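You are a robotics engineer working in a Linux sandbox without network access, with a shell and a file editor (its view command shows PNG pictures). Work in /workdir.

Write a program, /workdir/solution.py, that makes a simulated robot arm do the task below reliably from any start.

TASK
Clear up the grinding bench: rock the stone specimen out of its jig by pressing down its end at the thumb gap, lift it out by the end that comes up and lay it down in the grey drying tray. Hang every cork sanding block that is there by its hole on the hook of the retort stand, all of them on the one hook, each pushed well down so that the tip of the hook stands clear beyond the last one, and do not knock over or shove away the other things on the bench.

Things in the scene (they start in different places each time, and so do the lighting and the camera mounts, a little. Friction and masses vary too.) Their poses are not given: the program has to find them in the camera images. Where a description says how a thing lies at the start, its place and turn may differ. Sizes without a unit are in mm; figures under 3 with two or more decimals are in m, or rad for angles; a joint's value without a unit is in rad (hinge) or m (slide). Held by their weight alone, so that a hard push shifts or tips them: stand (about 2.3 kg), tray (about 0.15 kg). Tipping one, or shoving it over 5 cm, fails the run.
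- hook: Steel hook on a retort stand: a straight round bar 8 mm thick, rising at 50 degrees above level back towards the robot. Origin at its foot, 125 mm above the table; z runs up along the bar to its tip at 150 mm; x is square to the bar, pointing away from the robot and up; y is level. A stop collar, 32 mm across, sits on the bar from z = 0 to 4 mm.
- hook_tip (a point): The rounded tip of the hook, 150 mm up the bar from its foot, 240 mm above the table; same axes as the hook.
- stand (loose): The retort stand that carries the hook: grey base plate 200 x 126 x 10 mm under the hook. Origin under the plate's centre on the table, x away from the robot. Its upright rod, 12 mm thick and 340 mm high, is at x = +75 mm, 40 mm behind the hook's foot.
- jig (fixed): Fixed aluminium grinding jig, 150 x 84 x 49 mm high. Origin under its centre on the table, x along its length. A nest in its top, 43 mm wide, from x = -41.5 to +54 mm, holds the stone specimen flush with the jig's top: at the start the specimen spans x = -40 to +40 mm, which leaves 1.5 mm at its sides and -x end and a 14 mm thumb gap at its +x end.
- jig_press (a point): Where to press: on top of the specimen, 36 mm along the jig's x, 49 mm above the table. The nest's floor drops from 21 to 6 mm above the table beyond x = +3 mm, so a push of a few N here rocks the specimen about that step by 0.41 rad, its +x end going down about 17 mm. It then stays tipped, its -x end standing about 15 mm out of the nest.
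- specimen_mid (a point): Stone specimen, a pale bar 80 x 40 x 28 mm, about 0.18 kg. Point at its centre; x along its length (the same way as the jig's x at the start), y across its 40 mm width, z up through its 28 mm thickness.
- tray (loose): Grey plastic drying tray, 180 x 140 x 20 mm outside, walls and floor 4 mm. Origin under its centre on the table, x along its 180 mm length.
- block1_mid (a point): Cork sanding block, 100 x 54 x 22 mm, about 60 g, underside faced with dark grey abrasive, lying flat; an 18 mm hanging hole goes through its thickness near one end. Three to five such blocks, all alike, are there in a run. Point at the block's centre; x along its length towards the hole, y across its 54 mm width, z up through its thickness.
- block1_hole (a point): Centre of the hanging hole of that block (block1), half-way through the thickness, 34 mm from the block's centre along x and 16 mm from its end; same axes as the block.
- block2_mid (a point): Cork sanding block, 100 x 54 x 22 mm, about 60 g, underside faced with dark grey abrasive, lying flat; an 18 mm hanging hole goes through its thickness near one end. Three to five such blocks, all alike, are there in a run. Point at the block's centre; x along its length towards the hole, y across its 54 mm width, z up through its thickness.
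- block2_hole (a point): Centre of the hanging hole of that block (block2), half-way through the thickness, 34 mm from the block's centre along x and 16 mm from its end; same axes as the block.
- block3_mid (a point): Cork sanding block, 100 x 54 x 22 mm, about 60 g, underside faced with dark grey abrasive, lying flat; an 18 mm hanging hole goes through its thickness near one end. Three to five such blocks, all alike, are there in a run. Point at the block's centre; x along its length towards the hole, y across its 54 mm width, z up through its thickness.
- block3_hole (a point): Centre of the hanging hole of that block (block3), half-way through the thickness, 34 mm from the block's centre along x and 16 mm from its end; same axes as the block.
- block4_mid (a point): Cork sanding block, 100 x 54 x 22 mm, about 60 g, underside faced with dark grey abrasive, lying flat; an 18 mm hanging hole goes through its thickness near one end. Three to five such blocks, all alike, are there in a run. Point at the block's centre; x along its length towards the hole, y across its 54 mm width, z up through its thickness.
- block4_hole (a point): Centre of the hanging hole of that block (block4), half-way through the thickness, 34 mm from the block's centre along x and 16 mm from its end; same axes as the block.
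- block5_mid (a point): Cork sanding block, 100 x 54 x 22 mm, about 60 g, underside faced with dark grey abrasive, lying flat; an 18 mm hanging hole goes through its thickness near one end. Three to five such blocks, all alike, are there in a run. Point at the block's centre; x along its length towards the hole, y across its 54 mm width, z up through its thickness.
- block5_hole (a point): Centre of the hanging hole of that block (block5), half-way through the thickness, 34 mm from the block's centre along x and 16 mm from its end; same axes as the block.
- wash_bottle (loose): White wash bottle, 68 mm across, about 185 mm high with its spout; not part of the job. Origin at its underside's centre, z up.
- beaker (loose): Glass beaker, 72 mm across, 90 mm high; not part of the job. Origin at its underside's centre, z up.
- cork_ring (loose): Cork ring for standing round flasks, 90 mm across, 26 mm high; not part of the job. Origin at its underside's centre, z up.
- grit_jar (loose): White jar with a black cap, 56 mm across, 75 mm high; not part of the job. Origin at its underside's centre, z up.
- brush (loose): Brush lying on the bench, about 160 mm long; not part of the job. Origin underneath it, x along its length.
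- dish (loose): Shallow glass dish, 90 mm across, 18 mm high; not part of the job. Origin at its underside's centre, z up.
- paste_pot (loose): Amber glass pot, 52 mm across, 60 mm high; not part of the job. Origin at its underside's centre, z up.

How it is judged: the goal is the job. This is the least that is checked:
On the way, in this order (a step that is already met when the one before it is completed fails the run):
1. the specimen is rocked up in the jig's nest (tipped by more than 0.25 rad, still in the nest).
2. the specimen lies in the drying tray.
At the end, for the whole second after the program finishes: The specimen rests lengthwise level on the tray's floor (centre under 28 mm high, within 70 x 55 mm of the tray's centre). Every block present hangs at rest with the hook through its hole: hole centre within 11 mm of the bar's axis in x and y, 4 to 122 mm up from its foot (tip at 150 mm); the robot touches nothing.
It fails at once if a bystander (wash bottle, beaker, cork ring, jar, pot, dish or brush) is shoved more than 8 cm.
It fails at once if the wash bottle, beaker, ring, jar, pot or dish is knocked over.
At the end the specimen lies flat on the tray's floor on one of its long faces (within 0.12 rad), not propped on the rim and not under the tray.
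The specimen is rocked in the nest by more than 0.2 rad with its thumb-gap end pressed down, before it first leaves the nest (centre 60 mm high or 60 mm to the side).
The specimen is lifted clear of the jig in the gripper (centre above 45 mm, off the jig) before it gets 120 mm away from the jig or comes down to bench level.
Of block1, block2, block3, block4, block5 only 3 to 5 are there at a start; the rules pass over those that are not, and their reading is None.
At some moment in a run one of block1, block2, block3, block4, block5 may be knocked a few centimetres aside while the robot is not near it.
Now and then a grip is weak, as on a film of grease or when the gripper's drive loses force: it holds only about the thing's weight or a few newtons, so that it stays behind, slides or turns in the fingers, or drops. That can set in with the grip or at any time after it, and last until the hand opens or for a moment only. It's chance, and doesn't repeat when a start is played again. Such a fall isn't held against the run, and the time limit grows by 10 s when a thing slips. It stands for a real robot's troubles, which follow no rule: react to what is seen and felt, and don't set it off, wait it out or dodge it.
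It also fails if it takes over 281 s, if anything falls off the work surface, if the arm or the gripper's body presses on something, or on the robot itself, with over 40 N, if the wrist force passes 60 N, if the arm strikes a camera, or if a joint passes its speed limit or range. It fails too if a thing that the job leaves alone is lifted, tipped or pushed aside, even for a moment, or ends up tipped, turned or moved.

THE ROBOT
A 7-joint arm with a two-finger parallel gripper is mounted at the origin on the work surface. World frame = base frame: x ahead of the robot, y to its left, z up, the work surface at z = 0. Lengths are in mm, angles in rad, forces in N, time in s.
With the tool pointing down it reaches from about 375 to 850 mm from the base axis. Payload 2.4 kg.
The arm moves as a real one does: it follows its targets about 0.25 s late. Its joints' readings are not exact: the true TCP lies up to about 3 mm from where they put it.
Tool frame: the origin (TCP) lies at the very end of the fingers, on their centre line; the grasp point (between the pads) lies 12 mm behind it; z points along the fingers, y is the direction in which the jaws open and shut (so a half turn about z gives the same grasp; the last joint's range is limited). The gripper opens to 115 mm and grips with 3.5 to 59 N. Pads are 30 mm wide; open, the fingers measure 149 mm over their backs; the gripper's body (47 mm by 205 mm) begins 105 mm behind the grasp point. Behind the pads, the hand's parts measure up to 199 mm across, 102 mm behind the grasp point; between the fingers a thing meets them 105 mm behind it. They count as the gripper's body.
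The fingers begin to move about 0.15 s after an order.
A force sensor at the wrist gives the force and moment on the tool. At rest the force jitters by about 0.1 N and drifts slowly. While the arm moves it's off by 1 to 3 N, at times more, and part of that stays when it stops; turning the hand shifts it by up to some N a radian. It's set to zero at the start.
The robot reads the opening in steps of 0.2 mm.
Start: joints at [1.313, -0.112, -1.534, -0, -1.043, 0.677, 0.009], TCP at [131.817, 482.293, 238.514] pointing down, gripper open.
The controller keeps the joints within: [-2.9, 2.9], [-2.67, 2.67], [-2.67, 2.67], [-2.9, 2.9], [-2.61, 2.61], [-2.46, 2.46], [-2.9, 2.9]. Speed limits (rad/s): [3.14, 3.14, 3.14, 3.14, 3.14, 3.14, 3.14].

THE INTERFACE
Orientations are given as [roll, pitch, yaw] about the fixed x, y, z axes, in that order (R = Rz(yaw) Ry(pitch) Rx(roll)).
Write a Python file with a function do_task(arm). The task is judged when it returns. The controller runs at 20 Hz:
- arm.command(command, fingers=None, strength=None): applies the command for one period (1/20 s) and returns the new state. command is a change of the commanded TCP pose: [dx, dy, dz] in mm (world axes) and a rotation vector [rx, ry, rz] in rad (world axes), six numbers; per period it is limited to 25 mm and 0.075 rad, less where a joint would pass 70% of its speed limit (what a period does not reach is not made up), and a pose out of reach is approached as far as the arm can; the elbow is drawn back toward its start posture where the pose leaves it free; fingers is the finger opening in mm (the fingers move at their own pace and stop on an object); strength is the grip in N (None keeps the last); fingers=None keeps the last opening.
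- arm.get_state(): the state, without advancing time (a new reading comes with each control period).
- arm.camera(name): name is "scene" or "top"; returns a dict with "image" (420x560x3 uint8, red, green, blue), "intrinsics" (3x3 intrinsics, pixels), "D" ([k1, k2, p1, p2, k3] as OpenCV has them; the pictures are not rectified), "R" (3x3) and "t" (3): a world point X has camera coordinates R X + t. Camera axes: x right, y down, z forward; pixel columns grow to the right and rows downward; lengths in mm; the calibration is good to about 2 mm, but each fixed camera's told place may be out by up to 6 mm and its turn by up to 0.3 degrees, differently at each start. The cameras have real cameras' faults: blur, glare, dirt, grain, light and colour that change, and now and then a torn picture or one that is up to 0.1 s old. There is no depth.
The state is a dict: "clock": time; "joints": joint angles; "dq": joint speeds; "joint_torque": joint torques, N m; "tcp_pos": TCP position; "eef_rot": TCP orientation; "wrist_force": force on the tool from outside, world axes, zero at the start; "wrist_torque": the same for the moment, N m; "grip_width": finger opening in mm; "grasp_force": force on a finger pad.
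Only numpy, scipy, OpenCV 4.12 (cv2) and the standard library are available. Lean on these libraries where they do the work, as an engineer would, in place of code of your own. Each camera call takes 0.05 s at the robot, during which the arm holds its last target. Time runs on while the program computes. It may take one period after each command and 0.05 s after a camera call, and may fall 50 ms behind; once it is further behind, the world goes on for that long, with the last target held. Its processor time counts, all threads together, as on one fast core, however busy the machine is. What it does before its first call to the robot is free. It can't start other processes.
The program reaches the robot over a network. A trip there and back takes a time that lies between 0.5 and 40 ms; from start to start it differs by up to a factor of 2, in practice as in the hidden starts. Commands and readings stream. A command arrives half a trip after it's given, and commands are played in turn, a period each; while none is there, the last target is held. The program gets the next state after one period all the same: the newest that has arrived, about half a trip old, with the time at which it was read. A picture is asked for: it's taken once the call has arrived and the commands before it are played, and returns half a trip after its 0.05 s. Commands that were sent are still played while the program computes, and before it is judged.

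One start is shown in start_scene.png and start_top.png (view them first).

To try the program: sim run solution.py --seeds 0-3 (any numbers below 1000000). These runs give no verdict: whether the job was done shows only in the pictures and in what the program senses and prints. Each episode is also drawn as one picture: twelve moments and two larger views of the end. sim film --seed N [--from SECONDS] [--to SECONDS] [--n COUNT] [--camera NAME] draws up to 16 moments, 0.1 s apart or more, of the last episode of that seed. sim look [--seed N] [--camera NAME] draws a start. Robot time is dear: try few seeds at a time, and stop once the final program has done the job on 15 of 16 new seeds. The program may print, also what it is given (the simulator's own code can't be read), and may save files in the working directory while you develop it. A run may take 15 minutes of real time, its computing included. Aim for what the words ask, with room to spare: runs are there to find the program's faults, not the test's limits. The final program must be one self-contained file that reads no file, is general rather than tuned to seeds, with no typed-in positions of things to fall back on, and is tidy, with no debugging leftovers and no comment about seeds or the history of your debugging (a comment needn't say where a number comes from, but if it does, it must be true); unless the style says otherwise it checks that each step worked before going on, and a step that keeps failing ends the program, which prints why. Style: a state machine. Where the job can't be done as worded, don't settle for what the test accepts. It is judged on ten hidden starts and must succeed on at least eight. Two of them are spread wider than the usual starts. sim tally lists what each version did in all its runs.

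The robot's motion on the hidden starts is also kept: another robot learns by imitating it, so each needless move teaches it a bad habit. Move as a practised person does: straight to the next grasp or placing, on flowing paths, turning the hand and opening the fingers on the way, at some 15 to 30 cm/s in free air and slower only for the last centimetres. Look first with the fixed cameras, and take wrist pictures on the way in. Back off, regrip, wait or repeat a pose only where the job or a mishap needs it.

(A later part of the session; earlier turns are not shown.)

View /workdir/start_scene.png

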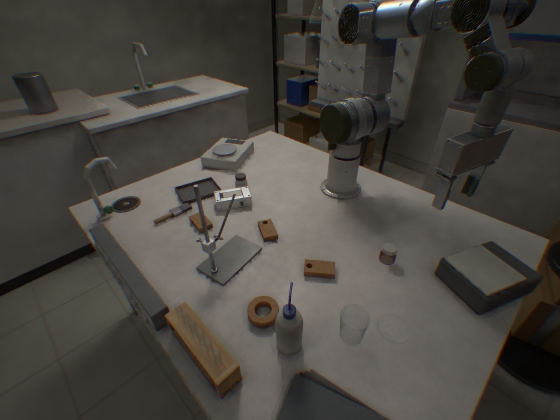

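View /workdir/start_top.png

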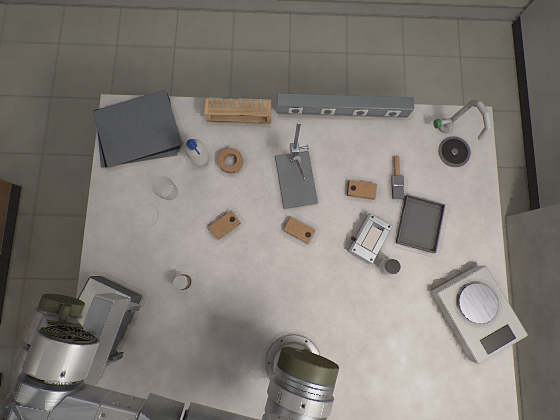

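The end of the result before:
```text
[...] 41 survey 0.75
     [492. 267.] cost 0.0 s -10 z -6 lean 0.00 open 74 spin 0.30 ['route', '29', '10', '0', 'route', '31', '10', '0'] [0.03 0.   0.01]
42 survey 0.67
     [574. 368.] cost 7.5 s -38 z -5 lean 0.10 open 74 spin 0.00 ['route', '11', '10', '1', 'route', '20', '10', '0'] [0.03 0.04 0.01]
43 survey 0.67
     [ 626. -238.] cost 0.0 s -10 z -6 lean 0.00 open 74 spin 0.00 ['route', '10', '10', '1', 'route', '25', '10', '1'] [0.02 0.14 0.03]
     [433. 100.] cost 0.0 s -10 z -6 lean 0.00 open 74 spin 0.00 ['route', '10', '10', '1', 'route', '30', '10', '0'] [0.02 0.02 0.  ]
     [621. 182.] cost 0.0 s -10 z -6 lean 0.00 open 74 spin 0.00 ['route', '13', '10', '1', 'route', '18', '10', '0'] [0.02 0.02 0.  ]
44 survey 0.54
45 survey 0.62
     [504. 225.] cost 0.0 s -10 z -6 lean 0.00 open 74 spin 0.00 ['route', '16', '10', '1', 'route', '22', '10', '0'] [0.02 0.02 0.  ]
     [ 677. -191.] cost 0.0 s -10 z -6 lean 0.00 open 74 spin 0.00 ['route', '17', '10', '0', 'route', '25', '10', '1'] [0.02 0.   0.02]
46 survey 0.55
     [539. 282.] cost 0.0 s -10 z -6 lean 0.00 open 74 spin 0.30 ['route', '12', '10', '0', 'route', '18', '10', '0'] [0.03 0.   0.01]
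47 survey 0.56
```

```bash
cd /workdir; time sim run dev.py --seeds 1,2
```

```text
seed 1: ran (46.88 s, 0.63 s of it while the program computed)
  peaks (forces smoothed over 0.04 s; joint_speed as a share of its limit): {'wrist_N': 16.39, 'joint_speed': 0.46}
  printed:
       0.0 s  survey
    0.99/0.97 0.99/0.97 0.99/0.98 0.99/0.98 0.99/0.99 stand [51] cal [ 2.  -2.   0.5 -1.7 -3.6 -0.  -2.   2.   3.9 -2.  -0.3 -0.9] [ 0.1  0.1 -0.2 -0.   0.   0.1  0.1  0.1 -0.1 -0.1] 0.16 tray 35           5 blocks
       0.0 s  pick_block
       grasp [334. 294.  11.] -0.72 0.0 [-10.   0.  -6.] [ 0.   -0.   -0.72] 74.0 0.0
       route 50 10 0
       glance scene 1.0 0.98
       4.7 s  carry_to_hook
       route 39 10 0
       7.1 s  sight_block
       load [ 1.886  1.216  4.262 -0.021] [0.97 0.93]
       offset [ 2.  -0.8 -4.8]
       7.6 s  thread_block
       seat True -0.0
      10.9 s  pick_block
       grasp [426. 377.  11.] -2.89 0.0 [-10.   0.  -6.] [ 0.   -0.    3.39] 74.0 0.0
       route 15 10 0
       glance scene 1.0 0.98
      16.2 s  carry_to_hook
       route 34 10 0
      19.9 s  sight_block
       load [-0.502 -0.538  3.457  0.013] [0.97 0.92]
       offset [ 2.  -0.3 -6.3]
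      20.3 s  thread_block
       seat True -1.6
      23.5 s  pick_block
       grasp [464. 162.  11.] -2.92 0.0 [-10.   0.  -6.] [ 0.   -0.    0.23] 74.0 0.3
       route 40 10 0
       glance scene 1.0 0.98
      26.7 s  carry_to_hook
       route 29 10 0
      30.1 s  sight_block
       load [-1.545  1.781  1.961  0.024] [0.97 0.93]
       offset [ 2.3 -0.6 -7. ]
      30.6 s  thread_block
       seat True -2.8
      33.7 s  pick_block
       grasp [451.  47.  11.] -0.35 0.0 [-10.  -0.  -6.] [ 0.   -0.   -0.35] 74.0 0.0
       route 37 10 0
       glance scene 1.0 0.98
      38.1 s  carry_to_hook
       route 30 10 0
      40.0 s  sight_block
       load [-4.777 -3.926  1.525  0.03 ] [0.87 0.9 ]
       offset [ 2.4 -0.1 -7.3]
      40.4 s  thread_block
       seat True -3.0
      43.4 s  pick_block
       grasp [ 686. -194.   11.] 1.25 0.0 [-10.   0.  -6.] [ 0.   -0.    1.25] 74.0 0.0
       route 18 10 0
       glance scene 1.0 0.0
    Stopped: pick stopped
    runs/r2884_643.pkl
seed 2: stopped at 43.58 s: the force at the wrist passed 60 N (43.58 s, 0.72 s of it while the program computed)
  peaks (forces smoothed over 0.04 s; joint_speed as a share of its limit): {'wrist_N': 61.38, 'joint_speed': 0.42}
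  printed:
       0.0 s  survey
    0.98/0.98 0.98/0.98 0.98/0.98 0.98/0.98 stand [55] cal [-2.3  0.7 -4.5  1.6  0.5  0.5  2.3 -0.7  3.6 -2.3  1.8 -1.7] [-0.   0.2 -0.1  0.3 -0.   0.1 -0.3 -0. ] 0.18 tray 35           4 blocks
       0.0 s  pick_block
       grasp [462. 280.  11.] 2.09 0.0 [-10.   0.  -6.] [ 0.   -0.    2.09] 74.0 0.0
       route 50 10 0
       glance scene 1.0 0.98
       4.7 s  carry_to_hook
       route 32 10 0
       7.7 s  sight_block
       load [1.211 2.354 1.74  0.024] [0.93 0.95]
       offset [-1.9 -1.8 -1.6]
       8.2 s  thread_block
       seat True 0.1
      11.4 s  pick_block
       grasp [435. 127.  11.] 1.24 0.0 [-10.  -0.  -6.] [ 0.   -0.    1.24] 74.0 0.0
       route 25 10 0
       glance scene 1.0 0.98
      15.4 s  carry_to_hook
       route 25 10 0
      17.8 s  sight_block
       load [-1.277  1.001  2.829  0.031] [0.91 0.92]
       offset [-1.5 -2.2 -3.2]
      18.3 s  thread_block
       seat True -0.9
      21.5 s  pick_block
       grasp [649. 230.  11.] 1.4 0.0 [-10.   0.  -6.] [ 0.  -0.   1.4] 74.0 0.0
       route 15 10 1
       glance scene 0.96 0.98
      25.6 s  carry_to_hook
       route 15 10 0
      28.1 s  sight_block
       load [-1.517  0.597  1.243  0.027] [0.92 0.93]
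       offset [-1.3 -2.4 -3.6]
      28.6 s  thread_block
       seat True -2.3
      31.6 s  pick_block
       grasp [ 695. -181.   11.] -1.98 6.7 [20.  0. -6.] [ 0.   -0.   -1.98] 74.0 0.0
       route 12 10 1
       glance scene 1.0 0.98
      35.9 s  carry_to_hook
       route 14 10 1
      38.6 s  sight_block
       load [-3.109  0.959 -0.526 -0.022] [0.84 0.85]
       offset [-0.5 -2.1 -3.4]
      39.2 s  thread_block
       seat True -1.3
      42.1 s  rock_specimen
       route -9 -11 0
    runs/r2999_812.pkl
seed 1 drawn, picture: /workdir/pics/film_51_1.png
seed 2 drawn, picture: /workdir/pics/film_51_2.png
2 run

real	1m0.401s
user	0m0.031s
sys	0m0.004s
```

View /workdir/pics/film_51_1.png

```bash
cd /workdir; cat > v.py <<'E'
import pickle,sys
from dev import *
np.set_printoptions(suppress=True,precision=2,linewidth=200)
def cams(r):
    out={}
    for n,(P,C) in zip(('top','scene'),r['cams']):
        sh=[s for s in r['shots'] if s[0]==n][0][1][0]; c=Camera(n,sh);c.P,c.centre=P,C;out[n]=c
    return out
def zoom(im,uv,r,S=360):
    s=S/2/r;M=np.array([[s,0,s*(r-uv[0])],[0,s,s*(r-uv[1])]],float)
    o=cv2.warpAffine(im.astype(np.float32),M,(S,S),flags=cv2.INTER_CUBIC)
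    return np.clip(o*(230/np.percentile(o,99)),0,255).astype(np.uint8)[:,:,::-1].copy(),lambda p:((p-uv+r)*s)
def wire(o,f,c,fr,half,col=(0,255,0)):
    q=f(c.project(fr(CORNER_SIGNS*half)))
    for p in q: cv2.circle(o,tuple(p.round().astype(int)),2,col,-1)
if __name__=='__main__':
  rows=[]
  for fn in sys.argv[1:]:
    r=pickle.load(open(fn,'rb'));C=cams(r);st=Frame(*r['fr']['stand']);hook=st*HOOK_IN_STAND;a=[[],[]]
    for i,p,R,_ in r['fits'][:5]:
        for k,(n,sh,s) in enumerate(r['shots'][i-2:i]):
            c=C[n];o,f=zoom(sh[0]['image'],c.project(hook((-20,0,130))),42);fr=Frame(p,R);wire(o,f,c,fr,BLOCK_HALF)
            for X,col in((fr((34,0,11)),(0,255,0)),(hook(UP*148),(0,0,255)),(hook(UP*4),(0,0,255))): cv2.circle(o,tuple(f(c.project(X)).round().astype(int)),2,col,-1)
            a[k].append(o)
    for x in a: rows.append(np.hstack(x+[x[0]*0]*(5-len(x))))
  cv2.imwrite('pics/a.png',np.vstack(rows))
E
python3 v.py runs/r2884_643.pkl runs/r2999_812.pkl; python3 -c "import matplotlib" 
```

View /workdir/pics/a.png

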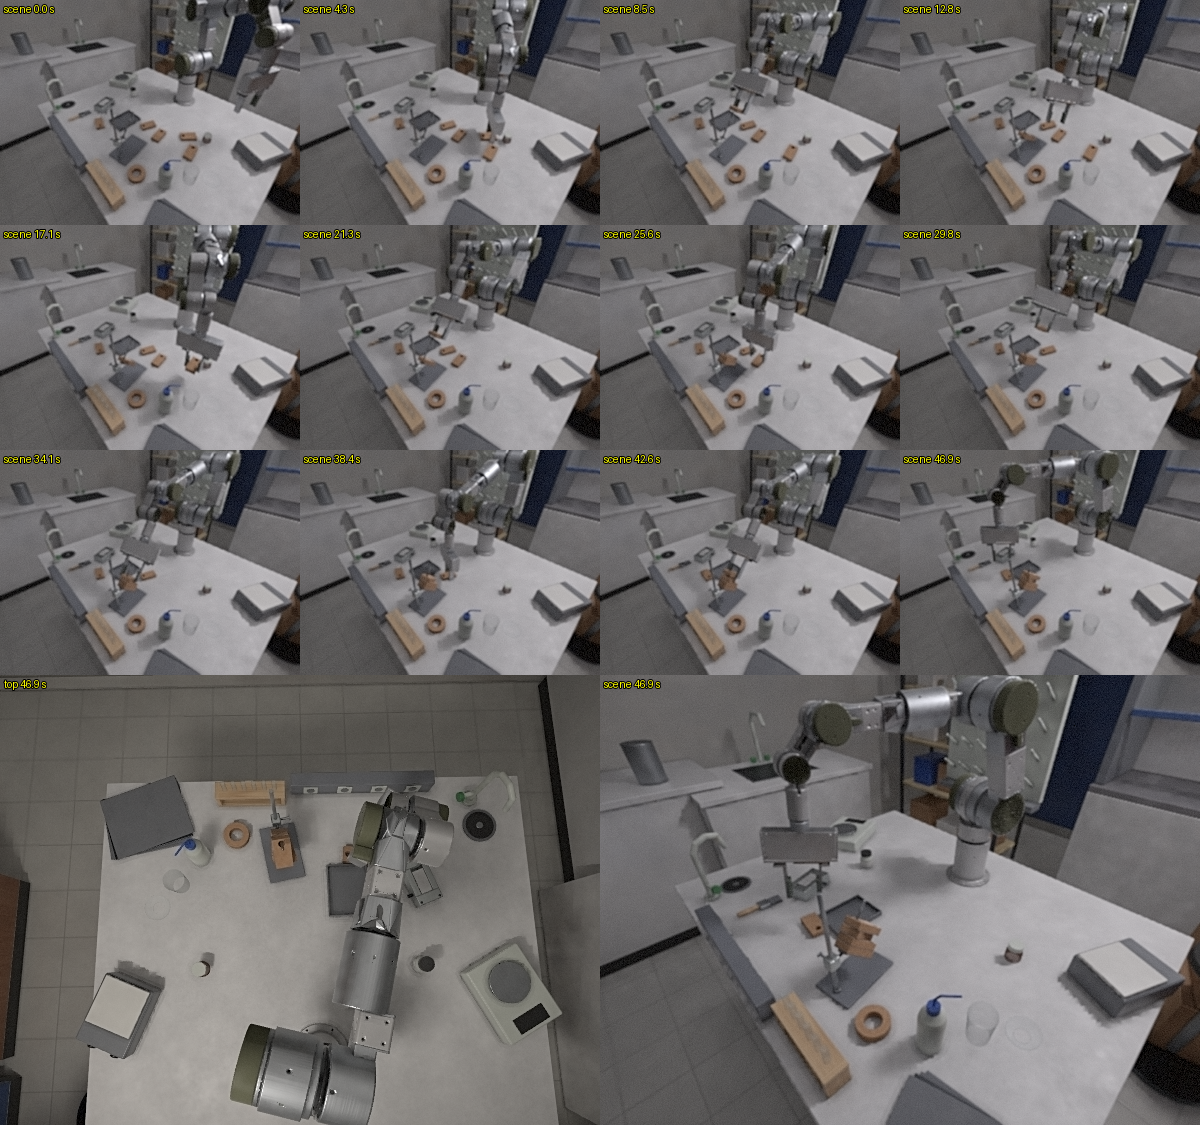

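```text
Traceback (most recent call last):
  File "<string>", line 1, in <module>
    import matplotlib
ModuleNotFoundError: No module named 'matplotlib'
```

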